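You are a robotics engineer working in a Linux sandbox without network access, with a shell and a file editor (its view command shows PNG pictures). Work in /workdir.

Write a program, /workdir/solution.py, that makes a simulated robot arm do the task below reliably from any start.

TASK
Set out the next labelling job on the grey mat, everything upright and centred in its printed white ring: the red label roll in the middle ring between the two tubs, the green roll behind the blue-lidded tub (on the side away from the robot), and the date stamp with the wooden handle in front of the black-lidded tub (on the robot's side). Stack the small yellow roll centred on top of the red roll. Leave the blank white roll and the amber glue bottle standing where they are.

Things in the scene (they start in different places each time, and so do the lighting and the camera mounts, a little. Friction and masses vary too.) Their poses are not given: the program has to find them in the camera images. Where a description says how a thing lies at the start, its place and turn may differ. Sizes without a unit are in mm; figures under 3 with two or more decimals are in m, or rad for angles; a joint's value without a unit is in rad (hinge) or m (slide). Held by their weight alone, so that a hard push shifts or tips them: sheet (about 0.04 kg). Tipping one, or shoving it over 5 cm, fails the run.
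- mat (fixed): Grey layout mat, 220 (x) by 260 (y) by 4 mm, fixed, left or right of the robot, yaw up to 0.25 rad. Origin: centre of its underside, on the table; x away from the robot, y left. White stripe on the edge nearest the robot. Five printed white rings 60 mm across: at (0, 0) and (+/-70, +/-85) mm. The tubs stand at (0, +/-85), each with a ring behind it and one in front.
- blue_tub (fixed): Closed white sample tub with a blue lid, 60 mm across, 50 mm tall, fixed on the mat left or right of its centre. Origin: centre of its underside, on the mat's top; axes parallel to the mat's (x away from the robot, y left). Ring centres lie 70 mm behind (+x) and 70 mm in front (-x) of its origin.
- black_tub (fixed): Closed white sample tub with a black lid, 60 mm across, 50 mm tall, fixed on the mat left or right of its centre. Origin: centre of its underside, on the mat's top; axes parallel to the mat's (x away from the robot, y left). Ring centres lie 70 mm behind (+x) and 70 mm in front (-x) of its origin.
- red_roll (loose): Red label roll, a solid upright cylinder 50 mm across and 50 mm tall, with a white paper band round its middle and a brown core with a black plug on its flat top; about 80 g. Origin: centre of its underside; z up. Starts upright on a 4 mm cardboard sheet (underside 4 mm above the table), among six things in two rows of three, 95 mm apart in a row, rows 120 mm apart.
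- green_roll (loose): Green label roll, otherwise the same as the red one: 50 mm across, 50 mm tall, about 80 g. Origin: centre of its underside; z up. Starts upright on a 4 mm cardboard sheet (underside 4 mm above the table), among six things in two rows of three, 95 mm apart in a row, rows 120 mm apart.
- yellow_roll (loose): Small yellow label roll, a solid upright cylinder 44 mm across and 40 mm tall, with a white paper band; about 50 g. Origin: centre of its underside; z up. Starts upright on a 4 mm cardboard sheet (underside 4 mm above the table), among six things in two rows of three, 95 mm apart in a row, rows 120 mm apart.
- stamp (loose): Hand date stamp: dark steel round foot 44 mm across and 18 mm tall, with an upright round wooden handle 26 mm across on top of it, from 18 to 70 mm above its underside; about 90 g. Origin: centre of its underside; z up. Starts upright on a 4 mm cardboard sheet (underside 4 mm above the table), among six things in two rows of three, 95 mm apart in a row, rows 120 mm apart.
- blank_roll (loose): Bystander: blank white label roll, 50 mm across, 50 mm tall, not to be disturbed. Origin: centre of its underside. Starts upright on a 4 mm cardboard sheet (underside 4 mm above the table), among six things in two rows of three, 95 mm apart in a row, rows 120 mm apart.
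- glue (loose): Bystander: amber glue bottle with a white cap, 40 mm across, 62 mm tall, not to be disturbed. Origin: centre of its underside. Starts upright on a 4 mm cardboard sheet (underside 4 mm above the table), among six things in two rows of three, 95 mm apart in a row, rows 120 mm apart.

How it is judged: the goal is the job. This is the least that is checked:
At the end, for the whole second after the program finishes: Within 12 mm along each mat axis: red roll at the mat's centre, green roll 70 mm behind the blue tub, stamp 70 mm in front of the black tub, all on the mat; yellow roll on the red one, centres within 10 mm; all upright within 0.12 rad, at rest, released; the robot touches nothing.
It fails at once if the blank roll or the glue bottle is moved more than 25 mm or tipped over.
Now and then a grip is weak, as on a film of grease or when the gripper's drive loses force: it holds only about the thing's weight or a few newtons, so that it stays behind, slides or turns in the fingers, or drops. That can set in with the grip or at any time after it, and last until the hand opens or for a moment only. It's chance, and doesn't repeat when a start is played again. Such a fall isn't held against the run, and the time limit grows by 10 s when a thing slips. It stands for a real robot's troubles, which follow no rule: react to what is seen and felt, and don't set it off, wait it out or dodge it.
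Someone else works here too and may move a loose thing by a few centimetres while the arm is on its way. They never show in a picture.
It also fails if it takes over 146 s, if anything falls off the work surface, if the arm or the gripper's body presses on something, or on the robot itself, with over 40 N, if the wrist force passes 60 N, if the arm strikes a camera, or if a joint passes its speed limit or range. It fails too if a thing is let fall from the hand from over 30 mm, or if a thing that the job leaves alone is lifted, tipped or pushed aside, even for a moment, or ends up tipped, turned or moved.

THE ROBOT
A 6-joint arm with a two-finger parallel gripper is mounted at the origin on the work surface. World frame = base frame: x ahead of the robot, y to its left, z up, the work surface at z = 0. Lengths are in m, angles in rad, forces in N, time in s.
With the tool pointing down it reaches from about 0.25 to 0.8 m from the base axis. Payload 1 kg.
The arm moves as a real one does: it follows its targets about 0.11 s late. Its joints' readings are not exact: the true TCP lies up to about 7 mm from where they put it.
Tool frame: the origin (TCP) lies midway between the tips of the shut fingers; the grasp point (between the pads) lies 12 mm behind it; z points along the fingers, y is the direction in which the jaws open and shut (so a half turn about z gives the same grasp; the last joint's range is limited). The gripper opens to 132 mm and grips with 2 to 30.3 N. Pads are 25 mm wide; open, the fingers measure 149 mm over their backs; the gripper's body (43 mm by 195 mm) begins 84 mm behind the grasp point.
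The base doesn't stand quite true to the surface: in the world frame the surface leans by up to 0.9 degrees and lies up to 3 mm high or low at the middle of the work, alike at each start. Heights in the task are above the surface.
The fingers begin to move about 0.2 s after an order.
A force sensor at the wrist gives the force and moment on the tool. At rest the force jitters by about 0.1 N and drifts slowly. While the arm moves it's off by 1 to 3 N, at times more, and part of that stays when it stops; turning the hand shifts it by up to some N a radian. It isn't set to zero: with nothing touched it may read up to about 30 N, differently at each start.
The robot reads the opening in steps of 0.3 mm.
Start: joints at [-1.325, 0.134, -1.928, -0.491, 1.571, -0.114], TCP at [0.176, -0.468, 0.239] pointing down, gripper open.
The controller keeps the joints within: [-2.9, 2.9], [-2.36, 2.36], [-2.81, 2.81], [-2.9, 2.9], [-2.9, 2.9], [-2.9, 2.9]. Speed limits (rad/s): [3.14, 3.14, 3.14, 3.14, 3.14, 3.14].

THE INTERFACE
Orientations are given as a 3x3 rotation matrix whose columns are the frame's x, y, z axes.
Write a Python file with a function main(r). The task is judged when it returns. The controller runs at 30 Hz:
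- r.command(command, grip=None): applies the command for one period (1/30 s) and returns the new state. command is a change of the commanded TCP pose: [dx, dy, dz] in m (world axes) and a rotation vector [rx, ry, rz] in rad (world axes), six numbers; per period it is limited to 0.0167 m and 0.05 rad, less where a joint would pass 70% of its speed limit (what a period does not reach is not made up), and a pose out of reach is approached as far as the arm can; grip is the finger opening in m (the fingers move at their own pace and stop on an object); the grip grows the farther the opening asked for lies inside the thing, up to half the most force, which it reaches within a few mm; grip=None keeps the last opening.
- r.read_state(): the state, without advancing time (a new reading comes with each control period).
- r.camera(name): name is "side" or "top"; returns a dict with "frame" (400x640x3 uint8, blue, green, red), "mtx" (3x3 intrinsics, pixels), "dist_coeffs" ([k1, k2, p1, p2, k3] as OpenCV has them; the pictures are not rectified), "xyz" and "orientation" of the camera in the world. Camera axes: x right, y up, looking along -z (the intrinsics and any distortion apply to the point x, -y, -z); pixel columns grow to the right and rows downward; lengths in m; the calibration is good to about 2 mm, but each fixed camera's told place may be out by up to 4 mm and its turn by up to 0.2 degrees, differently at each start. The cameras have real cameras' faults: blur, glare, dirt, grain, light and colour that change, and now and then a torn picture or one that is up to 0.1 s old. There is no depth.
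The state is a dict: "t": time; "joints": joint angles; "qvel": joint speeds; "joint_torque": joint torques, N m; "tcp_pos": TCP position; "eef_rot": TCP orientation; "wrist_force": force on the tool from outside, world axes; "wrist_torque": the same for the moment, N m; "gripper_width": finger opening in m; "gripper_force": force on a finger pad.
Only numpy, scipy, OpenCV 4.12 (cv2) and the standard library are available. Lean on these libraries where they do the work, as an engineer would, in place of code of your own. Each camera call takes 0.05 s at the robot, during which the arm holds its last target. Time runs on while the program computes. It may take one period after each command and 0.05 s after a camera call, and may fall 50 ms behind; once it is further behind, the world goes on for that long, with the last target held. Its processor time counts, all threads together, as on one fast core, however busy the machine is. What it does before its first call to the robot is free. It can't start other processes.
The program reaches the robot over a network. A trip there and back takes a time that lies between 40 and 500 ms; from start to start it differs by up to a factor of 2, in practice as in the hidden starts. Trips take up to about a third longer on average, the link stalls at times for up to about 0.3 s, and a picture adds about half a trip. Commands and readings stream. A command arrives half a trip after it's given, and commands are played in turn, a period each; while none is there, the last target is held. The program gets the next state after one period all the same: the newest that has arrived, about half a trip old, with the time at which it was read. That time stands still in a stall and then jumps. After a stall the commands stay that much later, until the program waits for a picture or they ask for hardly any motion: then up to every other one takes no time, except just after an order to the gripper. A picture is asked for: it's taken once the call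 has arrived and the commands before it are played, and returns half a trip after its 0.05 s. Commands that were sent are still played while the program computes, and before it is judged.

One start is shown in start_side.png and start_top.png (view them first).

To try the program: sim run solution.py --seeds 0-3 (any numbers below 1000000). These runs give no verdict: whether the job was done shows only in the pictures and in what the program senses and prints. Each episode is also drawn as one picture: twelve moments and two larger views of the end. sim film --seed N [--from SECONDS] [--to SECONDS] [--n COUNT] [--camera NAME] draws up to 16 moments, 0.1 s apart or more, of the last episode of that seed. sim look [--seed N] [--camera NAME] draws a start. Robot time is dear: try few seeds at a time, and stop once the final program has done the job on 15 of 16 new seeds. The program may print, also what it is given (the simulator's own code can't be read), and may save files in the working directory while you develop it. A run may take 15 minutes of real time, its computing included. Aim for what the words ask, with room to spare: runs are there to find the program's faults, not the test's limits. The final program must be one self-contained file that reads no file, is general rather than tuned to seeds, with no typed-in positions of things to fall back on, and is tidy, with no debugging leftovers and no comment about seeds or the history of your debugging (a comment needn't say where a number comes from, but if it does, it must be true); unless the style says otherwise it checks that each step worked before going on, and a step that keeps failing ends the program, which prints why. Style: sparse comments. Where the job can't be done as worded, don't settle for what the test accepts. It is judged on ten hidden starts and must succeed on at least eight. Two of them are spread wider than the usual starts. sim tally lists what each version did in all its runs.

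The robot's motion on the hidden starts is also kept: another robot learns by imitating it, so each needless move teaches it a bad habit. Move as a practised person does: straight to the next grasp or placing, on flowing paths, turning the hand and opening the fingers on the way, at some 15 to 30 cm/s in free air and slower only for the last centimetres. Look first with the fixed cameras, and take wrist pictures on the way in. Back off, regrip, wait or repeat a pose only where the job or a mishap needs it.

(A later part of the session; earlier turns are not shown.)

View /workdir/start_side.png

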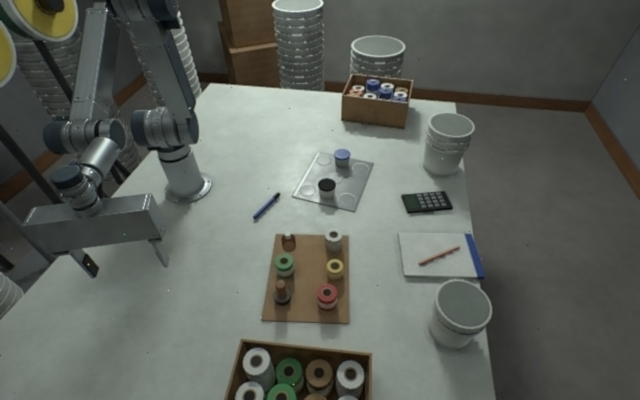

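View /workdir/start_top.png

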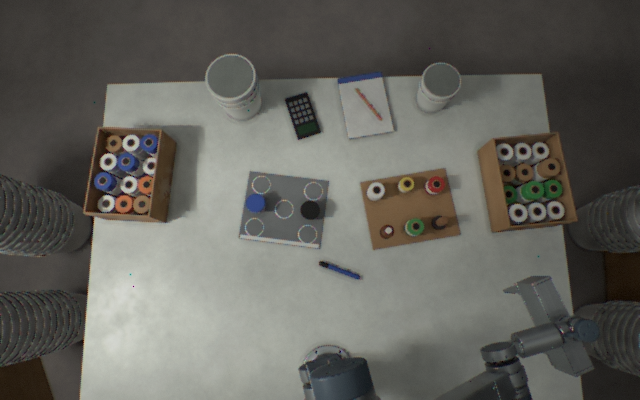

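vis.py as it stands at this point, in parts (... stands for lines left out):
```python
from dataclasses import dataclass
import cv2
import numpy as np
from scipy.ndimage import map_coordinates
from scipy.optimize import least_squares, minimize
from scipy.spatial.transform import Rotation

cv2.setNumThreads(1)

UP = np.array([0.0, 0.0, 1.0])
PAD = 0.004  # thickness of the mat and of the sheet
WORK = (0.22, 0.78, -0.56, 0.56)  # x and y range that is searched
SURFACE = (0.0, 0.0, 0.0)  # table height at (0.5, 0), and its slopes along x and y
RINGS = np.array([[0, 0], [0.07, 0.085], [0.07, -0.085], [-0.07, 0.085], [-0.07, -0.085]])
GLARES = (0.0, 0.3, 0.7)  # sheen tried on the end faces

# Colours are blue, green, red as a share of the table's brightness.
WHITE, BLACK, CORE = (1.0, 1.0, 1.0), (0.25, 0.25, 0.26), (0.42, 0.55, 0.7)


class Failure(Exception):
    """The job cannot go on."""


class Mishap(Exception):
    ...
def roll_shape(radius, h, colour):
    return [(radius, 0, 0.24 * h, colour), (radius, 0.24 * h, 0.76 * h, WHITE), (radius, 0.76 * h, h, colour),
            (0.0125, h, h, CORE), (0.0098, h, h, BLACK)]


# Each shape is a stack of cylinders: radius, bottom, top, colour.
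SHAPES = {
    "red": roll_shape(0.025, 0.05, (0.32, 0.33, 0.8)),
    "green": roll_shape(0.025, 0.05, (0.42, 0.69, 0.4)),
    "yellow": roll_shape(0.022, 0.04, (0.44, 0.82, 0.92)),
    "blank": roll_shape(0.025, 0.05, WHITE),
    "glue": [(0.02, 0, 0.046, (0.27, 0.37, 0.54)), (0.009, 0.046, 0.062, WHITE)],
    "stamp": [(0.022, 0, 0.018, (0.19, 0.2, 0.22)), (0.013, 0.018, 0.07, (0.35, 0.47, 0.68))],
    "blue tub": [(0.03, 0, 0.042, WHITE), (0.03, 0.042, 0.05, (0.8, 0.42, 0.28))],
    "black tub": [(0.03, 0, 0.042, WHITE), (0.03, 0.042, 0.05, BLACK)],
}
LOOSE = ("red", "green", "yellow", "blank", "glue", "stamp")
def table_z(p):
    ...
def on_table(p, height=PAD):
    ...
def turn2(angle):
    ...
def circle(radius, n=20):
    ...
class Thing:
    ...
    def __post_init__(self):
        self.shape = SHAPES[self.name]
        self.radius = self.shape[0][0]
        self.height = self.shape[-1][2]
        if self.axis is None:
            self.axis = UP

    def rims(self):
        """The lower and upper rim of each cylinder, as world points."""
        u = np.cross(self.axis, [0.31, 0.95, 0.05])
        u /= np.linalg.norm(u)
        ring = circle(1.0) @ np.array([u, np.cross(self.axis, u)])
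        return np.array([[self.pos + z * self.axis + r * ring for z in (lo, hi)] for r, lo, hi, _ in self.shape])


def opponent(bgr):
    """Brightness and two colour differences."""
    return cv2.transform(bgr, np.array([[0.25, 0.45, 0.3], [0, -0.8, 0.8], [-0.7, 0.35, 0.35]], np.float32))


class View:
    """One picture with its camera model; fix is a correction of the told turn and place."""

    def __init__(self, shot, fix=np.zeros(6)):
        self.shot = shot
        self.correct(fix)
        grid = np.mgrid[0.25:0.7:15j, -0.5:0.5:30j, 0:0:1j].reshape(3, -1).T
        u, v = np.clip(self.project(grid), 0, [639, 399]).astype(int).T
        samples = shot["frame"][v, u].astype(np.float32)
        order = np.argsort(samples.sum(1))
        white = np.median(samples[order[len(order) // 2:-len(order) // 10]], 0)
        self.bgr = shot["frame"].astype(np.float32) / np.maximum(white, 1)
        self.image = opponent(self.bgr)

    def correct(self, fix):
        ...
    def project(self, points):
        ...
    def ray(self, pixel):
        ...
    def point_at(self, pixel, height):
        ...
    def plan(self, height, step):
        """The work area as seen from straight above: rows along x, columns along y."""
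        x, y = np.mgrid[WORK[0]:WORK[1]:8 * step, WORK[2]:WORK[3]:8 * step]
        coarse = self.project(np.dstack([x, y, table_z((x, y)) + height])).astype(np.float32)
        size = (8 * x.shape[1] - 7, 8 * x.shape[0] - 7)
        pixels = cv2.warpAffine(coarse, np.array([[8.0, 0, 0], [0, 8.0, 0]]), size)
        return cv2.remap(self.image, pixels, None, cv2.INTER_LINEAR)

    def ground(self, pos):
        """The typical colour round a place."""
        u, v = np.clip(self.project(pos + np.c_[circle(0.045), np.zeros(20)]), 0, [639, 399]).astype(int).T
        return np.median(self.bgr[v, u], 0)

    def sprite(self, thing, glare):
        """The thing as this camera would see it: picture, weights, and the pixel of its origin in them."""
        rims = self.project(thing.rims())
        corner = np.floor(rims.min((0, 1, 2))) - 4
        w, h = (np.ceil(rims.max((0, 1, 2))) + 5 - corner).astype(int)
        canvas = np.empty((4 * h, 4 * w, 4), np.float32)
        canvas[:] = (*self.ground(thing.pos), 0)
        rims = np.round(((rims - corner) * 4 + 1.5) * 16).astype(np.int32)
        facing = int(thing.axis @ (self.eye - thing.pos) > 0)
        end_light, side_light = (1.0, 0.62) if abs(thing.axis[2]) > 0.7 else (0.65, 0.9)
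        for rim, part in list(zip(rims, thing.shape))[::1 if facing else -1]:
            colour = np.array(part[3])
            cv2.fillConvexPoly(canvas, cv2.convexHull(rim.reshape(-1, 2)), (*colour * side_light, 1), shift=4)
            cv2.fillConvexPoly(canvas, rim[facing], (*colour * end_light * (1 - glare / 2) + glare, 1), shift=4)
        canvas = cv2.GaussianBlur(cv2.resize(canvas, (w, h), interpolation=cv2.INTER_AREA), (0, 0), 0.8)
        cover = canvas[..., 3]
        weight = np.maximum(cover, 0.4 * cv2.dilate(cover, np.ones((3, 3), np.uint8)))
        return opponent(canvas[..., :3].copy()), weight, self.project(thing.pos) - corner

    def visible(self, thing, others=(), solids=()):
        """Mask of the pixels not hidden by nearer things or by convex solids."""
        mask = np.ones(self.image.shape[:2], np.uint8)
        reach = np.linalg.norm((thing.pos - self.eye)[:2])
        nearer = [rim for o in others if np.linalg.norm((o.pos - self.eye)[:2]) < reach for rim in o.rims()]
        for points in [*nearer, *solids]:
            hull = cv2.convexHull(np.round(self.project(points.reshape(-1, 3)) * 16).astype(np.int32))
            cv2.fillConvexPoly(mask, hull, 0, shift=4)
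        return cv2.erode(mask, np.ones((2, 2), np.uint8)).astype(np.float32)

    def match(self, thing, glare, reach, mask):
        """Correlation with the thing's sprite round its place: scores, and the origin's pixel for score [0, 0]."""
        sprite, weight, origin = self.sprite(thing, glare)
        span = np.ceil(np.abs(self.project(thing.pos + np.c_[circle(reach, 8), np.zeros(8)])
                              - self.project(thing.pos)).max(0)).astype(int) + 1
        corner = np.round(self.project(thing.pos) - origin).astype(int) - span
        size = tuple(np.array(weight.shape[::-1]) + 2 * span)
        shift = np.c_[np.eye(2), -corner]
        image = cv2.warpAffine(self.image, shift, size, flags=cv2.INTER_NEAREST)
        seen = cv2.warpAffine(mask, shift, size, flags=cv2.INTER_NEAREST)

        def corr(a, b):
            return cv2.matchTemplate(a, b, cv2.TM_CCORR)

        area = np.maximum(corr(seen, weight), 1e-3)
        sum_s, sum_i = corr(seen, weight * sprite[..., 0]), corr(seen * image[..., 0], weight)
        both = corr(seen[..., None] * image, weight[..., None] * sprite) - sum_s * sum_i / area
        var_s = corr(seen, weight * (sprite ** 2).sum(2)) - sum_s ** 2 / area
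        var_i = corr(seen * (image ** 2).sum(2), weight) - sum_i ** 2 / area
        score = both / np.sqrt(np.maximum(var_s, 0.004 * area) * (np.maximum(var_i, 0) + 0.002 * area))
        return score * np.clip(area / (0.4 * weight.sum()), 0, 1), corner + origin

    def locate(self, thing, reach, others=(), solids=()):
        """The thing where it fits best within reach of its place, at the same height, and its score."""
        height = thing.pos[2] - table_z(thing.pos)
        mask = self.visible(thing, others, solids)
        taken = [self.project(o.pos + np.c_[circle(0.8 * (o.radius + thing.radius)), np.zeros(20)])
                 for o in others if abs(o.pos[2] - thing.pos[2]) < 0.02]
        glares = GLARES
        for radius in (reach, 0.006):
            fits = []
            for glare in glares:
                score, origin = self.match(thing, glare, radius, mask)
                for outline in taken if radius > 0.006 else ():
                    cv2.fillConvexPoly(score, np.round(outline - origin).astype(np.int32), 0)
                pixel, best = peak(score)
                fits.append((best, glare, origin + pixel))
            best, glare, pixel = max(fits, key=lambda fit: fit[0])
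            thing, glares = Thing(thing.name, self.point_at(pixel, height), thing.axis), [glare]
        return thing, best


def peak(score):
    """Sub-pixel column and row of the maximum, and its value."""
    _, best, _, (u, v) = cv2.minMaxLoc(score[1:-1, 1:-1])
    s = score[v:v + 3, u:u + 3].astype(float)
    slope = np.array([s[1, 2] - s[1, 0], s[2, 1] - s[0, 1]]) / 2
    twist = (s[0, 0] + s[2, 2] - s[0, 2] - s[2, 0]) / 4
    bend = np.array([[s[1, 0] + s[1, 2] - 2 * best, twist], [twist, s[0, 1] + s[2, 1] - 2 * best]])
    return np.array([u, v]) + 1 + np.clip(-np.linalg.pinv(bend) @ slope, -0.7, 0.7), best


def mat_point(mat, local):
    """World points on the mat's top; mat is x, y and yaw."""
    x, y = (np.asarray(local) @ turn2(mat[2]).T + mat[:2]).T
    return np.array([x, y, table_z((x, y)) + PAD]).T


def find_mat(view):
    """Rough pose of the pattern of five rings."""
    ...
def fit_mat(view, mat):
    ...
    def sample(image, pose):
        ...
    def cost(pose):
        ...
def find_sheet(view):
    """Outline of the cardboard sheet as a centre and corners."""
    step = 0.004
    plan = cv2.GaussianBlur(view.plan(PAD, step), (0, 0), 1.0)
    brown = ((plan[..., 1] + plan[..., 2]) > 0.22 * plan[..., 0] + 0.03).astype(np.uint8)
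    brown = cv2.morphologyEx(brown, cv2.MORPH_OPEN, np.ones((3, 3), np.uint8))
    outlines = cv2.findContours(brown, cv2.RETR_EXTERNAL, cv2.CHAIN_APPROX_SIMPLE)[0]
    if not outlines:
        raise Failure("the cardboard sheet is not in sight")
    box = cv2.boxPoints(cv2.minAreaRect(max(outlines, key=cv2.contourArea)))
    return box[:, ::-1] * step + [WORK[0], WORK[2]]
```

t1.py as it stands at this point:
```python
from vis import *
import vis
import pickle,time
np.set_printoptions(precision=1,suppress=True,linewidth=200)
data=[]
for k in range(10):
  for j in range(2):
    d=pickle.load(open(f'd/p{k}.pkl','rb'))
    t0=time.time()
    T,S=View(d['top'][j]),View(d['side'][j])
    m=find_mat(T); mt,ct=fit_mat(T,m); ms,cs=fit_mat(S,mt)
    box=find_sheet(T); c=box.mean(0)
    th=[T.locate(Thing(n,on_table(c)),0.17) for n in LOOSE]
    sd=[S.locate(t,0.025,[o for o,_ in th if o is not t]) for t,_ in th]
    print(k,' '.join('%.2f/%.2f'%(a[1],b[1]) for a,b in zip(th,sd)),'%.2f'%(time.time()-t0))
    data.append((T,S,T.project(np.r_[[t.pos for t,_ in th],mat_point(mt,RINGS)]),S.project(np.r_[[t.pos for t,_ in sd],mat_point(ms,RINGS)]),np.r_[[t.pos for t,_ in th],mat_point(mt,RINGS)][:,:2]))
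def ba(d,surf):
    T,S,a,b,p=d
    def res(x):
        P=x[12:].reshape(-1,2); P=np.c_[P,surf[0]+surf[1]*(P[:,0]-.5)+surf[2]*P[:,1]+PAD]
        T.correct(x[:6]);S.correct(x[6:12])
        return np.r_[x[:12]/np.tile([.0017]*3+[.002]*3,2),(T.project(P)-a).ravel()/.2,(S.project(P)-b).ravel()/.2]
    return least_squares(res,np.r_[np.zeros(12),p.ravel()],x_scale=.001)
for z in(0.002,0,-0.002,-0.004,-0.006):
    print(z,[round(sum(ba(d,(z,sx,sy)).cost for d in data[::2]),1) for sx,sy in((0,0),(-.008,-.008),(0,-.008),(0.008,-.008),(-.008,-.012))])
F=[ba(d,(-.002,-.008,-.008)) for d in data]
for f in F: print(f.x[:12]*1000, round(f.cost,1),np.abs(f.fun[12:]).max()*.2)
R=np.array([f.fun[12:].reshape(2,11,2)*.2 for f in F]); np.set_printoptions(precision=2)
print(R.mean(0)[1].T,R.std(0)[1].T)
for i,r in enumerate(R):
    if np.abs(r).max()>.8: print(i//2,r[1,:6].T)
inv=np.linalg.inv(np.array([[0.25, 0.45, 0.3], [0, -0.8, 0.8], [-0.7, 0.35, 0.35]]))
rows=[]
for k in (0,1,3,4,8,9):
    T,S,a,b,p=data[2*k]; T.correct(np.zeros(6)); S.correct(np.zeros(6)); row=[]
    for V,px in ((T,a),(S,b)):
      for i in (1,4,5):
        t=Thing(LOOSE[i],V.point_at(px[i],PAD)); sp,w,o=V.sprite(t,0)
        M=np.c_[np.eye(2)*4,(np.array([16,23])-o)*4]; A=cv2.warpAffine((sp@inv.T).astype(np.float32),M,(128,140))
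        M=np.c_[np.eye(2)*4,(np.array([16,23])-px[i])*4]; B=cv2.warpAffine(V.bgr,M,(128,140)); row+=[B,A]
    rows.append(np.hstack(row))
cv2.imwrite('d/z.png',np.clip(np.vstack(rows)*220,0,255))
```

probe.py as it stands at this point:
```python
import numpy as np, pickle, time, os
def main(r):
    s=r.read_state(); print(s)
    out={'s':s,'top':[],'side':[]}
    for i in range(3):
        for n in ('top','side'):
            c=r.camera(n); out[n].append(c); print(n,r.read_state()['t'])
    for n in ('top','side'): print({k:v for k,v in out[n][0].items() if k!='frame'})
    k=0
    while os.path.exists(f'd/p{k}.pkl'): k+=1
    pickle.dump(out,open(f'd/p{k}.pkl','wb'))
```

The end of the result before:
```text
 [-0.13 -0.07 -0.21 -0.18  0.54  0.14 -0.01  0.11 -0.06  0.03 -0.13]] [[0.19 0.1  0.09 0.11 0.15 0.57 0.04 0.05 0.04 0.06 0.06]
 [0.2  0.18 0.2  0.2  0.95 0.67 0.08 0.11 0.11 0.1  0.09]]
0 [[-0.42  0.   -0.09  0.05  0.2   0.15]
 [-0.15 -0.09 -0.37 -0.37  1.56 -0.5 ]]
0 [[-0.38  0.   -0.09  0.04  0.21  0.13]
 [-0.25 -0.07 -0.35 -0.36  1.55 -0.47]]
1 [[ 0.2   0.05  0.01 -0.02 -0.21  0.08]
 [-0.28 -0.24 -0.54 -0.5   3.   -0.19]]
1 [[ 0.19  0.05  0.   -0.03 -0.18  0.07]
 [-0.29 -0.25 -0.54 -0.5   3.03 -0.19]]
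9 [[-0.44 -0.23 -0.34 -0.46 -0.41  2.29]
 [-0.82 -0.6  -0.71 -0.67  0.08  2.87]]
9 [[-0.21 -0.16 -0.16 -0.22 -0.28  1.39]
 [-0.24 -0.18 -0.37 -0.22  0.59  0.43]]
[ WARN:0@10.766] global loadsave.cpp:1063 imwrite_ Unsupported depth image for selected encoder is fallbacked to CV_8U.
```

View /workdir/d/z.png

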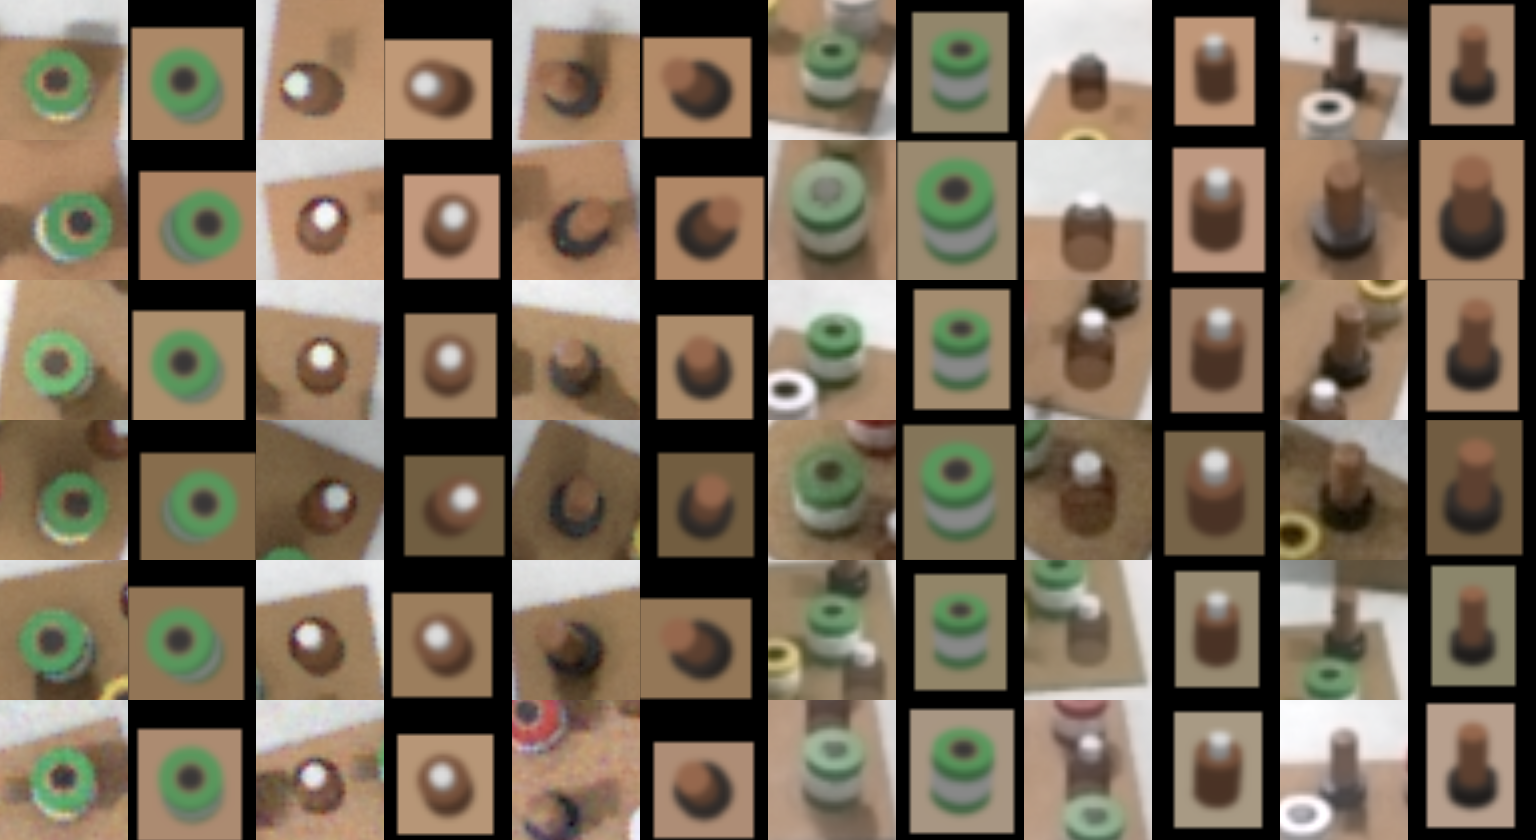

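```bash
cd /workdir; python3 - <<'E'
s=open('vis.py').read()
a=s.index("    def ground("); b=s.index("def peak")
s=s[:a]+'''    def ground(self, pos):
        """The typical colour round a place."""
        u, v = np.clip(self.project(pos + np.c_[circle(0.042), np.zeros(20)]), 0, [639, 399]).astype(int).T
        samples = self.image[v, u]
        return samples[np.abs(samples[:, None] - samples).sum((1, 2)).argsort()[:6]].mean(0)

    def sprite(self, thing):
        """The thing on black as this camera would see it, its cover, its end faces, and its origin's pixel."""
        rims = self.project(thing.rims())
        corner = np.floor(rims.min((0, 1, 2))) - 5
        w, h = (np.ceil(rims.max((0, 1, 2))) + 6 - corner).astype(int)
        colours, parts = np.zeros((2, 4 * h, 4 * w, 3), np.float32)
        rims = np.round(((rims - corner) * 4 + 1.5) * 16).astype(np.int32)
        facing = int(thing.axis @ (self.eye - thing.pos) > 0)
        end_light, side_light = (1.0, 0.66) if abs(thing.axis[2]) > 0.7 else (0.65, 0.9)
        for rim, part in list(zip(rims, thing.shape))[::1 if facing else -1]:
            for outline, light, end in ((cv2.convexHull(rim.reshape(-1, 2)), side_light, 0), (rim[facing], end_light, 1)):
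                cv2.fillConvexPoly(colours, outline, tuple(light * np.array(part[3])), shift=4)
                cv2.fillConvexPoly(parts, outline, (1, end, 0), shift=4)
        colours, parts = (cv2.GaussianBlur(cv2.resize(layer, (w, h), interpolation=cv2.INTER_AREA), (0, 0), 0.7)
                          for layer in (colours, parts))
        return opponent(colours), parts[..., 0], parts[..., 1], self.project(thing.pos) - corner

    def visible(self, thing, others=(), solids=()):
        """Mask of the pixels not hidden by nearer things or by convex solids."""
        mask = np.ones(self.image.shape[:2], np.uint8)
        reach = np.linalg.norm(thing.pos - self.eye)
        nearer = [rim for o in others if np.linalg.norm(o.pos - self.eye) < reach for rim in o.rims()]
        for points in [*nearer, *solids]:
            hull = cv2.convexHull(np.round(self.project(points.reshape(-1, 3)) * 16).astype(np.int32))
            cv2.fillConvexPoly(mask, hull, 0, shift=4)
        return cv2.erode(mask, np.ones((3, 3), np.uint8)).astype(np.float32)

    def match(self, thing, reach, mask, close=False):
        """Correlation with the thing's sprite round its place: scores, and the origin's pixel for score [0, 0].

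        A close match draws the sprite on the backdrop that the picture shows round it.
        """
        colour, cover, ends, origin = self.sprite(thing)
        h, w = cover.shape
        span = np.ceil(np.abs(self.project(thing.pos + np.c_[circle(reach, 8), np.zeros(8)])
                              - self.project(thing.pos)).max(0)).astype(int) + 1
        corner = np.round(self.project(thing.pos) - origin).astype(int) - span
        ground = self.ground(thing.pos)
        image, seen = (cv2.warpAffine(layer, np.c_[np.eye(2), -corner], tuple([w, h] + 2 * span),
                                      flags=cv2.INTER_NEAREST) for layer in (self.image, mask))
        image -= ground
        colour = colour - cover[..., None] * ground
        weight = np.maximum(cover, 0.5 * cv2.dilate(cover, np.ones((3, 3), np.uint8)))
        if close:
            window = np.s_[span[1]:span[1] + h, span[0]:span[0] + w]
            outside = (weight < 0.1) * seen[window]
            backdrop = cv2.GaussianBlur(image[window] * outside[..., None], (0, 0), 1.5)
            backdrop /= cv2.GaussianBlur(outside, (0, 0), 1.5)[..., None] + 1e-3
            colour += (1 - cover[..., None]) * backdrop

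        def corr(a, b):
            return cv2.matchTemplate(a, b, cv2.TM_CCORR)

        area = np.maximum(corr(seen, weight), 1e-3)
        sum_i = corr(seen * image[..., 0], weight)
        var_i = corr(seen * (image ** 2).sum(2), weight) - sum_i ** 2 / area
        scores = []
        for glare in GLARES:
            sprite = colour + glare * ends[..., None] * (np.float32([0.7, 0, 0]) - 0.6 * (colour + ground) * [[[0.6, 1, 1]]])
            sprite = sprite.astype(np.float32)
            sum_s = corr(seen, weight * sprite[..., 0])
            both = corr(seen[..., None] * image, weight[..., None] * sprite) - sum_s * sum_i / area
            var_s = np.maximum(corr(seen, weight * (sprite ** 2).sum(2)) - sum_s ** 2 / area, 0.004 * area)
            scores.append(both / np.sqrt(var_s * np.maximum(var_i, 0.5 * var_s)))
        return np.max(scores, 0) * np.clip(area / (0.35 * weight.sum()), 0, 1), corner + origin

    def locate(self, thing, reach, others=(), solids=()):
        """The thing where it fits best within reach of its place, at the same height, and its score."""
        height = thing.pos[2] - table_z(thing.pos)
        mask = self.visible(thing, others, solids)
        score, origin = self.match(thing, reach, mask)
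        for o in others:
            if abs(o.pos[2] - thing.pos[2]) < 0.02:
                taken = self.project(o.pos + np.c_[circle(0.8 * (o.radius + thing.radius)), np.zeros(20)])
                cv2.fillConvexPoly(score, np.round(taken - origin).astype(np.int32), 0)
        for _ in range(2):
            thing = Thing(thing.name, self.point_at(origin + peak(score)[0], height), thing.axis)
            score, origin = self.match(thing, 0.006, mask, close=True)
        pixel, best = peak(score)
        return Thing(thing.name, self.point_at(origin + pixel, height), thing.axis), best


'''+s[b:]
s=s.replace("GLARES = (0.0, 0.3, 0.7)","GLARES = (0.0, 0.4, 0.9)").replace("SURFACE = (0.0, 0.0, 0.0)","SURFACE = (-0.002, -0.006, -0.008)")
open('vis.py','w').write(s)
s=open('t1.py').read()
s=s[:s.index("inv=np")]
s=s.replace("    th=[T.locate(Thing(n,on_table(c)),0.17) for n in LOOSE]\n","""    th=[]
    for n in LOOSE: th.append(T.locate(Thing(n,on_table(c)),0.17,[o for o,_ in th]))
    if j==0:
      print('   2nd',' '.join('%.2f/%.2f'%(T.locate(Thing(t.name,on_table(c)),0.17,[o for o,_ in th])[1],S.locate(t,0.07,[o for o,_ in th])[1]) for t,_ in th))
""").replace("for z in(0.002,0,-0.002,-0.004,-0.006)","for z in()")
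open('t1.py','w').write(s)
E
python3 t1.py
```

```text
   2nd 0.70/0.57 0.74/0.60 0.70/0.55 0.67/0.73 0.81/0.84 0.83/0.87
0 0.94/0.81 0.95/0.89 0.92/0.82 0.96/0.92 0.94/0.92 0.93/0.90 0.55
0 0.94/0.81 0.95/0.88 0.92/0.82 0.96/0.92 0.94/0.92 0.93/0.90 0.32
   2nd 0.72/0.68 0.74/0.20 0.71/0.55 0.66/0.16 0.79/0.80 0.54/0.60
1 0.91/0.90 0.94/0.93 0.93/0.92 0.95/0.96 0.91/0.89 0.91/0.90 0.57
1 0.91/0.90 0.93/0.93 0.93/0.92 0.95/0.96 0.91/0.89 0.91/0.90 0.36
   2nd 0.72/0.76 0.75/0.63 0.73/0.58 0.71/0.75 0.82/0.88 0.74/0.78
2 0.90/0.81 0.93/0.91 0.95/0.89 0.94/0.95 0.90/0.93 0.91/0.88 0.59
2 0.90/0.81 0.92/0.91 0.95/0.89 0.93/0.95 0.90/0.93 0.90/0.88 0.36
   2nd 0.69/0.61 0.63/0.82 0.68/0.84 0.68/0.43 0.82/0.49 0.52/0.76
3 0.96/0.81 0.96/0.93 0.89/0.86 0.97/0.94 0.95/0.90 0.92/0.89 0.57
3 0.96/0.82 0.95/0.93 0.88/0.86 0.97/0.95 0.95/0.90 0.91/0.89 0.34
   2nd 0.47/0.64 0.73/0.69 0.48/0.79 0.48/0.80 0.70/0.47 0.66/0.70
4 0.90/0.82 0.92/0.85 0.95/0.81 0.93/0.89 0.92/0.94 0.87/0.89 0.56
4 0.89/0.81 0.92/0.85 0.95/0.80 0.93/0.90 0.92/0.94 0.87/0.90 0.34
   2nd 0.67/0.57 0.66/0.01 0.65/0.52 0.61/0.06 0.76/0.84 0.80/0.74
5 0.93/0.85 0.96/0.93 0.95/0.79 0.96/0.93 0.94/0.91 0.90/0.93 0.53
5 0.93/0.85 0.96/0.93 0.95/0.79 0.95/0.93 0.94/0.91 0.90/0.93 0.32
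   2nd 0.68/0.69 0.72/0.58 0.65/0.75 0.60/0.57 0.77/0.84 0.75/0.61
6 0.92/0.72 0.94/0.89 0.94/0.79 0.92/0.92 0.89/0.94 0.90/0.88 0.59
6 0.91/0.71 0.93/0.88 0.92/0.79 0.92/0.92 0.89/0.94 0.90/0.88 0.36
   2nd 0.73/0.58 0.65/0.73 0.74/0.37 0.74/0.82 0.83/0.88 0.70/0.75
7 0.94/0.83 0.96/0.91 0.91/0.84 0.97/0.88 0.93/0.92 0.84/0.92 0.60
7 0.95/0.83 0.96/0.91 0.90/0.84 0.97/0.89 0.92/0.92 0.87/0.92 0.35
   2nd 0.67/0.63 0.68/0.60 0.69/0.48 0.63/0.86 0.78/0.81 0.75/0.87
8 0.97/0.80 0.97/0.84 0.95/0.70 0.96/0.93 0.95/0.89 0.93/0.87 0.57
8 0.97/0.80 0.97/0.85 0.95/0.69 0.96/0.92 0.95/0.89 0.94/0.86 0.34
   2nd 0.70/0.70 0.71/0.07 0.73/0.23 0.66/0.68 0.83/0.77 0.76/0.81
9 0.90/0.82 0.94/0.93 0.92/0.93 0.97/0.97 0.92/0.86 0.90/0.91 0.56
9 0.90/0.83 0.94/0.93 0.92/0.93 0.97/0.97 0.90/0.85 0.89/0.91 0.33
[-2.  -0.8 -1.   0.9 -2.4  1.5  0.3  0.1  0.8 -0.9  2.4  0.5] 11.0 0.5942628281662223
[-2.  -0.8 -1.   0.9 -2.4  1.5  0.3  0.1  0.9 -0.9  2.4  0.5] 10.6 0.5682062758566531
[-0.2  1.8  1.6 -1.7  1.2 -0.1  0.3  1.8 -2.3  1.7 -1.2 -1.8] 192.1 2.896319814991756
[-0.2  1.8  1.7 -1.7  1.2 -0.1  0.3  1.8 -2.4  1.7 -1.2 -1.8] 192.9 2.902459013674388
[ 1.3  0.8  1.5 -0.5  1.  -1.4  0.1  0.5 -1.5  0.5 -1.   0.8] 10.3 0.44370343013838465
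[ 1.2  0.8  1.5 -0.5  1.  -1.4  0.   0.5 -1.6  0.5 -1.   0.8] 8.3 0.37409101018243973
[ 1.2  0.2  0.8  0.   1.5 -1.7  1.3  0.5 -0.4 -0.  -1.5  1. ] 7.6 0.2596941110884359
[ 1.2  0.2  0.8  0.   1.5 -1.7  1.3  0.4 -0.4 -0.  -1.5  1.1] 7.9 0.26239910084223084
[-0.3 -0.4  3.2  0.5  0.4  0.1 -1.   0.5 -2.8 -0.5 -0.4 -0.3] 5.9 0.1711004307194628
[-0.3 -0.4  3.2  0.5  0.4  0.1 -1.   0.5 -2.8 -0.5 -0.4 -0.3] 5.7 0.14708291594493517
[-0.6 -0.4  2.   0.3 -0.6  1.2 -2.1  0.1 -2.  -0.3  0.6 -1.1] 7.0 0.29652421437398857
[-0.6 -0.4  2.1  0.3 -0.6  1.3 -2.2  0.1 -2.  -0.3  0.6 -1.1] 6.8 0.2865575807106495
[ 1.6 -1.1  2.3  0.2  3.2  1.6  3.   3.8 -1.4 -0.2 -3.2 -5.3] 794.3 4.27425741907399
[ 1.5 -1.2  2.4  0.2  3.1  1.6  2.9  3.8 -1.6 -0.3 -3.2 -5.3] 782.8 4.238478913486119
[ 0.1  0.3  1.6 -0.4  0.3 -1.2  1.  -0.5 -1.7  0.4 -0.3  1.2] 7.8 0.3438574439701938
[ 0.1  0.3  1.7 -0.3  0.3 -1.1  1.  -0.4 -1.8  0.3 -0.3  1.2] 7.0 0.2928363457093326
[ 0.6  0.5  0.5 -0.5  0.7 -0.2 -0.7  0.2 -0.6  0.5 -0.7 -0.5] 3.5 0.2015599353952382
[ 0.6  0.5  0.5 -0.5  0.7 -0.2 -0.7  0.2 -0.6  0.5 -0.7 -0.5] 3.4 0.19593971243745045
[-0.4  1.9  1.5 -2.  -0.5  0.4 -1.5 -0.2 -2.8  2.   0.5 -1.1] 13.3 0.48539372500667355
[-0.4  1.9  1.3 -2.  -0.5  0.4 -1.5 -0.3 -2.6  2.   0.5 -1.1] 12.8 0.5000511017228462
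[[ 0.06  0.05 -0.47  0.01  0.03  0.13  0.04  0.06  0.03  0.05  0.02]
 [-0.07 -0.05  0.16 -0.15  0.42  0.06 -0.07 -0.05 -0.05 -0.1  -0.1 ]] [[0.17 0.14 1.26 0.18 0.2  0.22 0.08 0.09 0.13 0.09 0.1 ]
 [0.14 0.13 1.03 0.15 0.87 0.18 0.15 0.2  0.19 0.14 0.12]]
1 [[ 0.17  0.03 -0.01 -0.   -0.18  0.11]
 [-0.32 -0.3  -0.5  -0.5   2.9  -0.1 ]]
1 [[ 0.17  0.03 -0.02 -0.01 -0.17  0.11]
 [-0.32 -0.3  -0.5  -0.51  2.9  -0.1 ]]
6 [[ 0.53  0.47 -4.27  0.54  0.58  0.71]
 [-0.31 -0.2   3.25 -0.28 -0.25  0.06]]
6 [[ 0.5   0.47 -4.24  0.53  0.57  0.71]
 [-0.3  -0.19  3.23 -0.28 -0.25  0.03]]
```

```bash
cd /workdir; python3 - <<'E'
s=open('vis.py').read()
a=s.index("    def sprite("); b=s.index("    def visible")
s=s[:a]+'''    def sprite(self, thing):
        """How much of each pixel the side and the end of each cylinder cover, and the origin's pixel."""
        rims = self.project(thing.rims())
        corner = np.floor(rims.min((0, 1, 2))) - 5
        w, h = (np.ceil(rims.max((0, 1, 2))) + 6 - corner).astype(int)
        faces = np.zeros((4 * h, 4 * w), np.uint8)
        rims = np.round(((rims - corner) * 4 + 1.5) * 16).astype(np.int32)
        facing = int(thing.axis @ (self.eye - thing.pos) > 0)
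        for i in range(len(rims))[::1 if facing else -1]:
            cv2.fillConvexPoly(faces, cv2.convexHull(rims[i].reshape(-1, 2)), 2 * i + 1, shift=4)
            cv2.fillConvexPoly(faces, rims[i, facing], 2 * i + 2, shift=4)
        shares = np.eye(2 * len(rims) + 1, dtype=np.float32)[:, 1:][faces]
        shares = cv2.GaussianBlur(cv2.resize(shares, (w, h), interpolation=cv2.INTER_AREA), (0, 0), 0.7)
        return shares, self.project(thing.pos) - corner

    def learn(self, thing, mask):
        """Note the colours that the thing's faces have in this camera."""
        shares, origin = self.sprite(thing)
        shift = np.c_[np.eye(2), origin - self.project(thing.pos)]
        image, seen = (cv2.warpAffine(layer, shift, shares.shape[1::-1]) for layer in (self.image, mask))
        cover = shares.sum(2)
        inside = cover * seen > 0.7
        usual = thing.palette(0.0)
        misfit = (image - (1 - cover[..., None]) * self.ground(thing.pos) - shares @ usual)[inside]
        a = shares[inside]
        self.palettes[thing.name] = usual + np.linalg.solve(a.T @ a + 0.7 * np.eye(len(usual)), a.T @ misfit)

'''+s[b:]
s=s.replace('''        colour, cover, ends, origin = self.sprite(thing)
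''','''        shares, origin = self.sprite(thing)
        cover = shares.sum(2)
''')
s=s.replace('''        colour = colour - cover[..., None] * ground
''','')
s=s.replace("        if close:\n","        backdrop = 0\n        if close:\n")
s=s.replace("            colour += (1 - cover[..., None]) * backdrop\n","")
a=s.index("        for glare in GLARES:"); b=s.index("            sum_s = corr")
s=s[:a]+'''        palettes = [thing.palette(glare) for glare in GLARES]
        if thing.name in self.palettes:
            palettes.append(self.palettes[thing.name])
        for palette in palettes:
            sprite = (shares @ (palette - ground) + (1 - cover[..., None]) * backdrop).astype(np.float32)
'''+s[b:]
s=s.replace('''        for _ in range(2):
            thing = Thing''','''        best = peak(score)[1]
        for _ in range(2):
            thing = Thing''').replace('''        pixel, best = peak(score)
        return Thing(thing.name, self.point_at(origin + pixel, height)''','''        return Thing(thing.name, self.point_at(origin + peak(score)[0], height)''')
s=s.replace('''

def opponent''','''
    def palette(self, glare):
        """Expected colours of the side and the end of each cylinder, with some glare on those facing up."""
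        colours = np.array([part[3] for part in self.shape])
        lit, shaded = colours + glare * (0.9 - 0.65 * colours), 0.66 * colours
        faces = (shaded, lit) if abs(self.axis[2]) > 0.7 else (0.85 * lit, shaded)
        return opponent(np.stack(faces, 1).astype(np.float32)).reshape(-1, 3)


def opponent''')
s=s.replace("def __init__(self, shot, fix=np.zeros(6)):\n        self.shot = shot\n","def __init__(self, shot, fix=np.zeros(6), palettes=()):\n        self.shot = shot\n        self.palettes = dict(palettes)\n")
s=s.replace("GLARES = (0.0, 0.4, 0.9)","GLARES = (0.0, 0.3, 0.75)")
open('vis.py','w').write(s)
s=open('t1.py').read()
s=s.replace("""    if j==0:
      print('   2nd',' '.join('%.2f/%.2f'%(T.locate(Thing(t.name,on_table(c)),0.17,[o for o,_ in th])[1],S.locate(t,0.07,[o for o,_ in th])[1]) for t,_ in th))
""","")
s=s.replace("S.locate(t,0.025,","S.locate(Thing(t.name,on_table(t.pos[:2]+ms[:2]-mt[:2])),0.008,")
s=s.replace("    print(k,' '","""    if j==0:
      for t,_ in sd: S.learn(t,S.visible(t,[o for o,_ in sd if o is not t]))
      S2=View(d['side'][2],palettes=S.palettes)
      print('   2nd',' '.join('%.2f/%.2f(%.2f)'%(T.locate(Thing(t.name,on_table(c)),0.17,[o for o,_ in th])[1],S2.locate(t,0.07,[o for o,_ in sd])[1],S2.locate(t,0.07,[o for o,_ in sd if o is not t])[1]) for t,_ in sd))
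    print(k,' '""").replace("range(2)","range(1)").replace("i//2","i")
open('t1.py','w').write(s)
E
python3 t1.py
```

```text
   2nd 0.63/0.41(0.88) 0.83/0.57(0.94) 0.68/0.57(0.96) 0.77/0.61(0.90) 0.73/0.86(0.87) 0.75/0.72(0.82)
0 0.88/0.72 0.93/0.86 0.83/0.75 0.93/0.86 0.89/0.86 0.89/0.76 0.65
   2nd 0.70/0.68(0.94) 0.87/0.70(0.93) 0.73/0.54(0.94) 0.81/0.60(0.99) 0.79/0.84(0.91) 0.80/0.58(0.90)
1 0.86/0.83 0.93/0.90 0.85/0.87 0.93/0.91 0.85/0.81 0.90/0.88 0.69
   2nd 0.53/0.65(0.84) 0.75/0.68(0.96) 0.55/0.50(0.95) 0.70/0.73(0.93) 0.72/0.84(0.97) 0.66/0.63(0.92)
2 0.86/0.59 0.91/0.91 0.92/0.88 0.92/0.83 0.88/0.93 0.85/0.87 0.67
   2nd 0.50/0.44(0.92) 0.79/0.75(0.88) 0.57/0.72(0.90) 0.71/0.65(0.97) 0.70/0.40(0.90) 0.68/0.61(0.92)
3 0.90/0.77 0.94/0.79 0.83/0.69 0.95/0.92 0.92/0.83 0.87/0.87 0.66
   2nd 0.53/0.49(0.88) 0.74/0.61(0.90) 0.55/0.30(0.94) 0.67/0.74(0.88) 0.71/0.45(0.97) 0.73/0.74(0.86)
4 0.87/0.73 0.88/0.81 0.92/0.78 0.90/0.80 0.93/0.92 0.84/0.77 0.70
   2nd 0.48/0.38(0.89) 0.76/0.69(0.93) 0.55/0.40(0.87) 0.69/0.67(0.91) 0.64/0.63(0.88) 0.66/0.70(0.88)
5 0.88/0.73 0.94/0.86 0.86/0.70 0.92/0.85 0.90/0.85 0.82/0.82 0.67
   2nd 0.46/0.56(0.77) 0.71/0.37(0.94) 0.48/0.59(0.80) 0.63/0.60(0.94) 0.64/0.48(0.97) 0.59/0.44(0.90)
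6 0.90/0.62 0.91/0.87 0.92/0.59 0.87/0.88 0.88/0.93 0.88/0.86 0.73
   2nd 0.50/0.39(0.94) 0.74/0.56(0.95) 0.54/0.31(0.92) 0.67/0.69(0.87) 0.66/0.83(0.86) 0.60/0.64(0.94)
7 0.91/0.82 0.95/0.89 0.90/0.78 0.94/0.81 0.83/0.84 0.82/0.90 0.76
   2nd 0.48/0.55(0.88) 0.76/0.52(0.88) 0.54/0.41(0.83) 0.69/0.72(0.81) 0.64/0.53(0.92) 0.60/0.70(0.78)
8 0.92/0.77 0.96/0.79 0.90/0.68 0.96/0.81 0.89/0.86 0.87/0.68 0.72
   2nd 0.56/0.58(0.84) 0.82/0.67(0.95) 0.61/0.35(0.94) 0.74/0.56(0.95) 0.72/0.60(0.93) 0.74/0.60(0.83)
9 0.87/0.63 0.91/0.88 0.82/0.88 0.94/0.95 0.89/0.83 0.74/0.49 0.73
[-2.  -0.8 -0.9  0.8 -2.3  1.4  0.5  0.3  0.8 -0.8  2.3  0.5] 7.1 0.3712401736307811
[-0.3  1.7  1.6 -1.7  1.2 -0.1  0.3  1.8 -2.3  1.7 -1.2 -1.8] 193.8 2.91388258779088
[ 1.3  0.9  1.5 -0.5  1.  -1.5  0.1  0.5 -1.5  0.5 -1.   0.9] 11.1 0.4607757341202614
[ 1.2  0.2  0.8  0.   1.5 -1.7  1.3  0.5 -0.4 -0.  -1.5  1. ] 8.4 0.2686728932908693
[-0.3 -0.4  3.2  0.5  0.4  0.1 -1.   0.5 -2.8 -0.5 -0.4 -0.3] 5.9 0.1692776110448051
[-0.6 -0.4  2.   0.3 -0.6  1.3 -2.2  0.1 -2.  -0.3  0.6 -1.1] 7.6 0.3410886879591999
[ 2.   0.1 -0.5  0.4  1.7 -1.2  0.   0.7  1.1 -0.4 -1.7  0.3] 6.0 0.2998460021472624
[ 0.1  0.3  1.6 -0.4  0.3 -1.1  1.  -0.5 -1.7  0.4 -0.3  1.2] 7.6 0.33822245464858725
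[ 0.6  0.5  0.5 -0.5  0.7 -0.2 -0.7  0.2 -0.7  0.5 -0.7 -0.5] 3.7 0.2129770284824417
[-0.5  1.7  2.5 -2.  -0.6  0.6 -1.5 -0.5 -3.8  2.   0.5 -1.3] 46.0 1.0483136683703833
[[-0.   -0.01 -0.06 -0.06 -0.05  0.18  0.    0.02 -0.01  0.02 -0.01]
 [-0.04 -0.03 -0.18 -0.13  0.43  0.13 -0.03 -0.   -0.   -0.06 -0.06]] [[0.08 0.06 0.05 0.09 0.09 0.3  0.03 0.06 0.06 0.07 0.06]
 [0.12 0.12 0.13 0.15 0.86 0.21 0.07 0.1  0.09 0.09 0.07]]
1 [[ 0.16  0.04 -0.03 -0.01 -0.15  0.11]
 [-0.34 -0.27 -0.5  -0.5   2.91 -0.13]]
9 [[-0.13 -0.08 -0.16 -0.28 -0.2   1.05]
 [-0.05 -0.08 -0.27 -0.18  0.44  0.32]]
```

```bash
cd /workdir; python3 - <<'E'
s=open('vis.py').read()
a=s.index("    def match("); b=s.index("def peak")
s=s[:a]+'''    def match(self, thing, reach, mask, palettes, close=False):
        """Correlation of each colouring of the thing round its place, and the origin's pixel for score [0, 0].

        A close match draws the thing on the backdrop that the picture shows round it.
        """
        shares, origin = self.sprite(thing)
        cover = shares.sum(2)
        h, w = cover.shape
        span = np.ceil(np.abs(self.project(thing.pos + np.c_[circle(reach, 8), np.zeros(8)])
                              - self.project(thing.pos)).max(0)).astype(int) + 1
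        corner = np.round(self.project(thing.pos) - origin).astype(int) - span
        ground = self.ground(thing.pos)
        image, seen = (cv2.warpAffine(layer, np.c_[np.eye(2), -corner], tuple([w, h] + 2 * span),
                                      flags=cv2.INTER_NEAREST) for layer in (self.image, mask))
        image -= ground
        weight = np.maximum(cover, 0.5 * cv2.dilate(cover, np.ones((3, 3), np.uint8)))
        backdrop = 0
        if close:
            window = np.s_[span[1]:span[1] + h, span[0]:span[0] + w]
            outside = (weight < 0.1) * seen[window]
            backdrop = cv2.GaussianBlur(image[window] * outside[..., None], (0, 0), 1.5)
            backdrop *= ((1 - cover) / (cv2.GaussianBlur(outside, (0, 0), 1.5) + 1e-3))[..., None]

        def corr(a, b):
            return cv2.matchTemplate(a, b, cv2.TM_CCORR)

        # The mean brightness is discounted wholly and the mean colour in part.
        area = np.maximum(corr(seen, weight), 1e-3)
        discount = np.float32([1.0, 0.6, 0.6]) / area[..., None]
        sum_i = np.dstack([corr(seen * image[..., c], weight) for c in range(3)])
        var_i = corr(seen * (image ** 2).sum(2), weight) - (discount * sum_i ** 2).sum(2)
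        scores = []
        for palette in palettes:
            sprite = (shares @ (palette - ground) + backdrop).astype(np.float32)
            sum_s = np.dstack([corr(seen, weight * sprite[..., c]) for c in range(3)])
            both = corr(seen[..., None] * image, weight[..., None] * sprite) - (discount * sum_s * sum_i).sum(2)
            var_s = corr(seen, weight * (sprite ** 2).sum(2)) - (discount * sum_s ** 2).sum(2)
            var_s = np.maximum(var_s, 0.004 * area)
            scores.append(both / np.sqrt(var_s * np.maximum(var_i, 0.5 * var_s)))
        return np.array(scores) * np.clip(area / (0.35 * weight.sum()), 0, 1), corner + origin

    def locate(self, thing, reach, others=(), solids=(), within=None):
        """The thing where it fits best within reach of its place, at the same height, and its score."""
        height = thing.pos[2] - table_z(thing.pos)
        mask = self.visible(thing, others, solids)
        palettes = [thing.palette(glare) for glare in GLARES]
        if thing.name in self.palettes and thing.upright:
            palettes.append(self.palettes[thing.name])
        scores, origin = self.match(thing, reach, mask, palettes)

        def outline(xy):
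            pixels = self.project(np.c_[xy, table_z(xy.T) + height])
            return np.round(pixels - origin).astype(np.int32)

        allowed = np.full(scores.shape[1:], within is None, np.uint8)
        if within is not None:
            cv2.fillPoly(allowed, [outline(within)], 1)
        for o in others:
            if abs(o.pos[2] - thing.pos[2]) < 0.03:
                cv2.fillConvexPoly(allowed, outline(o.pos[:2] + circle(0.8 * (o.radius + thing.radius))), 0)
        scores *= allowed
        choice = scores.max((1, 2)).argmax()
        pixel, best = peak(scores[choice])
        for _ in range(2):
            thing = Thing(thing.name, self.point_at(origin + pixel, height), thing.axis)
            scores, origin = self.match(thing, 0.005, mask, [palettes[choice]], close=True)
            pixel = peak(scores[0])[0]
        return Thing(thing.name, self.point_at(origin + pixel, height), thing.axis), best


'''+s[b:]
s=s.replace('''        lit, shaded = colours + glare * (0.9 - 0.65 * colours), 0.66 * colours
''','''        gloss = np.array([[0.25 if part[3] == WOOD else 1.0] for part in self.shape])
        lit, shaded = colours + glare * gloss * (0.9 - 0.65 * colours), 0.66 * colours
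''')
s=s.replace("(0.013, 0.018, 0.07, (0.35, 0.47, 0.68))","(0.013, 0.018, 0.07, WOOD)")
s=s.replace("WHITE, BLACK, CORE = (1.0, 1.0, 1.0), (0.25, 0.25, 0.26), (0.42, 0.55, 0.7)","WHITE, BLACK, CORE, WOOD = (1.0, 1.0, 1.0), (0.25, 0.25, 0.26), (0.42, 0.55, 0.7), (0.35, 0.47, 0.68)")
s=s.replace("            self.axis = UP\n","            self.axis = UP\n        self.upright = self.axis[2] > 0.9\n")
s=s.replace('''        self.bgr = shot["frame"].astype(np.float32) / np.maximum(white, 1)
        self.image = opponent(self.bgr)''','''        self.image = opponent(shot["frame"] / np.maximum(white, 1))''')
s=s.replace("Outline of the cardboard sheet as a centre and corners.","Corners of the cardboard sheet.")
s+='''

class Scene:
    """What is known about the mat and the things, from a picture of each fixed camera."""

    def __init__(self, top_shot, side_shot):
        top, side = View(top_shot), View(side_shot)
        mat, contrast = fit_mat(top, find_mat(top))
        if contrast < 0.12:
            raise Mishap("the mat's rings are not in sight")
        side_mat = fit_mat(side, mat)[0]
        self.sheet = find_sheet(top)
        from_top, from_side = [], []
        for name in LOOSE:
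            thing, score = top.locate(Thing(name, on_table(self.sheet.mean(0))), 0.19, from_top, within=self.sheet)
            if score < 0.6:
                raise Mishap(f"{name} is not in sight")
            from_top.append(thing)
        guesses = [Thing(t.name, on_table(t.pos[:2] + side_mat[:2] - mat[:2])) for t in from_top]
        for guess in guesses:
            from_side.append(side.locate(guess, 0.008, [g for g in guesses if g is not guess])[0])
        pixels = [view.project(np.r_[[t.pos for t in things], mat_point(pose, RINGS)])
                  for view, things, pose in ((top, from_top, mat), (side, from_side, side_mat))]
        self.adjust(top, side, pixels, np.r_[mat, np.ravel([t.pos[:2] for t in from_top])])

        def blueness(y):
            u, v = top.project(mat_point(self.mat, (0, y) + circle(0.015)) + 0.05 * UP).round().astype(int).T
            return -np.median(top.image[v, u, 1:].sum(1))

        blue = max((0.085, -0.085), key=blueness)
        self.tubs = [Thing("blue tub", mat_point(self.mat, (0, blue))), Thing("black tub", mat_point(self.mat, (0, -blue)))]
        self.rings = {name: mat_point(self.mat, local)
                      for name, local in (("red", (0, 0)), ("green", (0.07, blue)), ("stamp", (-0.07, -blue)))}
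        for view in (top, side):
            for thing in self.things.values():
                view.learn(thing, view.visible(thing, self.others(thing.name)))
        self.palettes = {"top": top.palettes, "side": side.palettes}

    def adjust(self, top, side, pixels, start):
        """Fit both cameras' poses, the mat and the things together, so that the two views agree."""
        spread = np.tile([0.0017] * 3 + [0.002] * 3, 2)
        noise = np.array([1.0 if name == "glue" else 0.3 if name == "stamp" else 0.2 for name in LOOSE] + [0.2] * 5)

        def misfit(x):
            top.correct(x[:6])
            side.correct(x[6:12])
            points = np.r_[[on_table(p) for p in x[15:].reshape(-1, 2)], mat_point(x[12:15], RINGS)]
            errors = [(view.project(points) - seen) / noise[:, None] for view, seen in zip((top, side), pixels)]
            return np.r_[x[:12] / spread, np.ravel(errors)]

        fit = least_squares(misfit, np.r_[np.zeros(12), start], loss="soft_l1", f_scale=2.0, x_scale=0.001, ftol=1e-3)
        self.misfit = np.abs(misfit(fit.x)).max()
        self.fixes = {"top": fit.x[:6], "side": fit.x[6:12]}
        self.mat = fit.x[12:15]
        self.things = {name: Thing(name, on_table(p)) for name, p in zip(LOOSE, fit.x[15:].reshape(-1, 2))}

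    def view(self, camera, shot):
        return View(shot, self.fixes[camera], self.palettes[camera])

    def others(self, *names):
        return [thing for name, thing in self.things.items() if name not in names] + self.tubs
'''
open('vis.py','w').write(s)
E
cat > t3.py <<'E'
from vis import *
import pickle,time
np.set_printoptions(precision=1,suppress=True,linewidth=200)
for k in range(10):
    d=pickle.load(open(f'd/p{k}.pkl','rb')); t0=time.time()
    sc=Scene(d['top'][0],d['side'][0]); t1=time.time()-t0
    print(k,'%.1f %.2fs'%(sc.misfit,t1),sc.rings['green']*1000)
    for cam in('top','side'):
        V=sc.view(cam,d[cam][1]); t0=time.time()
        r=[V.locate(t,0.07,sc.others(n)) for n,t in sc.things.items()]; t1=time.time()-t0
        print('   ',' '.join('%.2f/%.2f(%.1f)'%(s,V.locate(sc.things[t.name],0.07,sc.others())[1],1000*np.linalg.norm(t.pos-sc.things[t.name].pos)) for t,s in r),'%.2f'%t1)
for f in ('e447','e464'):
    LOG,SH=pickle.load(open(f'd/{f}.pkl','rb')); sc=Scene(SH[0][1],SH[0][2]); red=sc.things['red']; print('red',red.pos*1000,'ring',sc.rings['red']*1000)
    for tag,T,S,st in SH[1:8]:
        V=sc.view('side',S); p=st['tcp_pos']
        if tag=='closed': hang=red.pos[2]-p[2]
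        g=red if tag in('hover','down','closed') else Thing('red',p+hang*UP) if tag!='released' else Thing('red',sc.rings['red'])
        t,s=V.locate(g,0.03,sc.others('red')); print(tag,p*1000,(t.pos-p)*1000,'%.2f'%s)
E
python3 t3.py
```

```text
0 1.4 0.35s [ 534.7 -328.6    4.4]
    0.93/0.39(0.3) 0.92/0.75(0.4) 0.92/0.41(0.5) 0.95/0.68(0.2) 0.92/0.75(1.3) 0.88/0.51(0.8) 0.10
    0.87/0.38(0.6) 0.91/0.46(0.4) 0.96/0.49(0.4) 0.89/0.59(0.5) 0.86/0.84(9.7) 0.81/0.55(0.9) 0.08
1 1.1 0.37s [548.9 299.4  -0.7]
    0.93/0.38(0.5) 0.95/0.78(0.1) 0.94/0.40(0.2) 0.96/0.62(0.2) 0.94/0.66(2.2) 0.92/0.62(0.7) 0.10
    0.93/0.69(0.6) 0.92/0.58(0.3) 0.94/0.54(0.5) 0.98/0.40(0.8) 0.86/0.78(19.5) 0.90/0.46(0.4) 0.10
2 1.4 0.38s [500.9 207.3   0.3]
    0.90/0.43(0.2) 0.94/0.71(0.2) 0.93/0.38(0.2) 0.92/0.56(0.4) 0.94/0.67(0.5) 0.91/0.70(0.7) 0.11
    0.82/0.67(0.1) 0.94/0.61(0.5) 0.95/0.49(0.5) 0.93/0.69(0.4) 0.98/0.83(0.3) 0.92/0.63(1.0) 0.11
3 1.1 0.37s [ 585.9 -138.1    2.6]
    0.93/0.28(0.2) 0.94/0.70(0.3) 0.93/0.57(0.5) 0.97/0.28(0.6) 0.96/0.73(0.7) 0.90/0.56(1.3) 0.10
    0.91/0.43(0.2) 0.84/0.69(0.6) 0.90/0.70(0.5) 0.95/0.54(1.2) 0.91/0.42(0.3) 0.92/0.61(0.7) 0.09
4 2.0 0.39s [562.8 194.1   0.1]
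    0.91/0.43(0.4) 0.89/0.51(0.2) 0.94/0.47(0.4) 0.96/0.40(0.3) 0.96/0.68(0.4) 0.92/0.47(0.5) 0.11
    0.86/0.49(0.6) 0.85/0.58(0.2) 0.94/0.23(0.6) 0.86/0.69(0.8) 0.97/0.50(0.9) 0.87/0.72(0.7) 0.11
5 1.3 0.37s [ 570.9 -192.8    3.1]
    0.92/0.55(0.2) 0.94/0.59(0.3) 0.90/0.49(0.1) 0.95/0.58(0.2) 0.95/0.36(0.8) 0.91/0.48(0.6) 0.10
    0.87/0.42(1.1) 0.90/0.47(0.6) 0.88/0.37(0.5) 0.90/0.44(0.4) 0.89/0.68(0.3) 0.87/0.72(2.2) 0.08
6 1.2 0.39s [608.   39.9   1. ]
    0.92/0.35(0.1) 0.91/0.30(0.4) 0.94/0.47(0.4) 0.93/0.58(0.2) 0.94/0.59(0.4) 0.92/0.49(0.8) 0.11
    0.75/0.60(0.4) 0.91/0.24(0.3) 0.81/0.61(0.5) 0.94/0.54(0.6) 0.97/0.46(0.6) 0.90/0.41(0.4) 0.10
7 2.5 0.37s [555.4 400.7  -1.5]
    0.90/0.57(0.3) 0.93/0.62(0.4) 0.94/0.59(0.8) 0.97/0.30(0.2) 0.91/0.74(5.5) 0.87/0.54(0.8) 0.10
    0.93/0.42(0.2) 0.92/0.50(0.2) 0.91/0.30(0.3) 0.86/0.66(0.2) 0.86/0.83(10.3) 0.94/0.58(0.5) 0.10
8 0.8 0.37s [ 504.5 -186.4    3.5]
    0.95/0.34(0.1) 0.94/0.66(0.6) 0.96/0.34(0.3) 0.97/0.62(0.1) 0.96/0.70(0.6) 0.91/0.51(0.3) 0.10
    0.87/0.55(0.6) 0.82/0.45(0.6) 0.82/0.40(0.6) 0.77/0.73(0.3) 0.92/0.54(0.6) 0.77/0.69(1.5) 0.08
9 1.6 0.37s [ 563.9 -329.3    4.3]
    0.87/0.56(0.2) 0.92/0.74(0.3) 0.89/0.42(0.2) 0.95/0.49(0.0) 0.90/0.74(1.0) 0.88/0.44(0.3) 0.10
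    0.83/0.61(1.7) 0.93/0.46(0.3) 0.94/0.33(0.2) 0.96/0.44(0.3) 0.94/0.54(0.7) 0.84/0.73(2.2) 0.09
red [375.1 197.2   1.2] ring [ 449.3 -259.     4.4]
hover [372.6 201.4  99.5] [  2.7  -3.3 -98.3] 0.81
down [372.7 201.5  24.5] [  2.4  -3.6 -23.3] 0.67
closed [372.6 201.7  24.5] [  2.   -3.5 -23.4] 0.54
lift [371.8 201.4 113.3] [ -5.5  29.6 -23.6] 0.58
above [ 447.8 -253.7   34.2] [  0.8  -6.4 -23.3] 0.80
placed [ 447.9 -254.2   27.1] [  0.4  -6.  -23.3] 0.74
released [ 447.3 -253.7  113.9] [   1.6   -6.4 -109.5] 0.88
red [ 428.2 -116.2    3.4] ring [462.5 231.1   0.4]
hover [ 430.9 -116.2   99.5] [ -2.8   0.5 -96.2] 0.94
down [ 431.  -116.2   24.5] [ -3.3   0.4 -21.1] 0.93
closed [ 430.9 -116.    24.4] [  3.1   0.4 -21.1] 0.87
lift [ 430.4 -115.7  113.3] [  2.9   1.4 -21.1] 0.77
above [464.8 230.1  34.2] [  4.3   3.7 -21.1] 0.77
placed [464.7 230.5  21. ] [  4.    5.1 -21.1] 0.79
released [464.5 230.4 114.1] [   3.9    4.7 -113.8] 0.81
```

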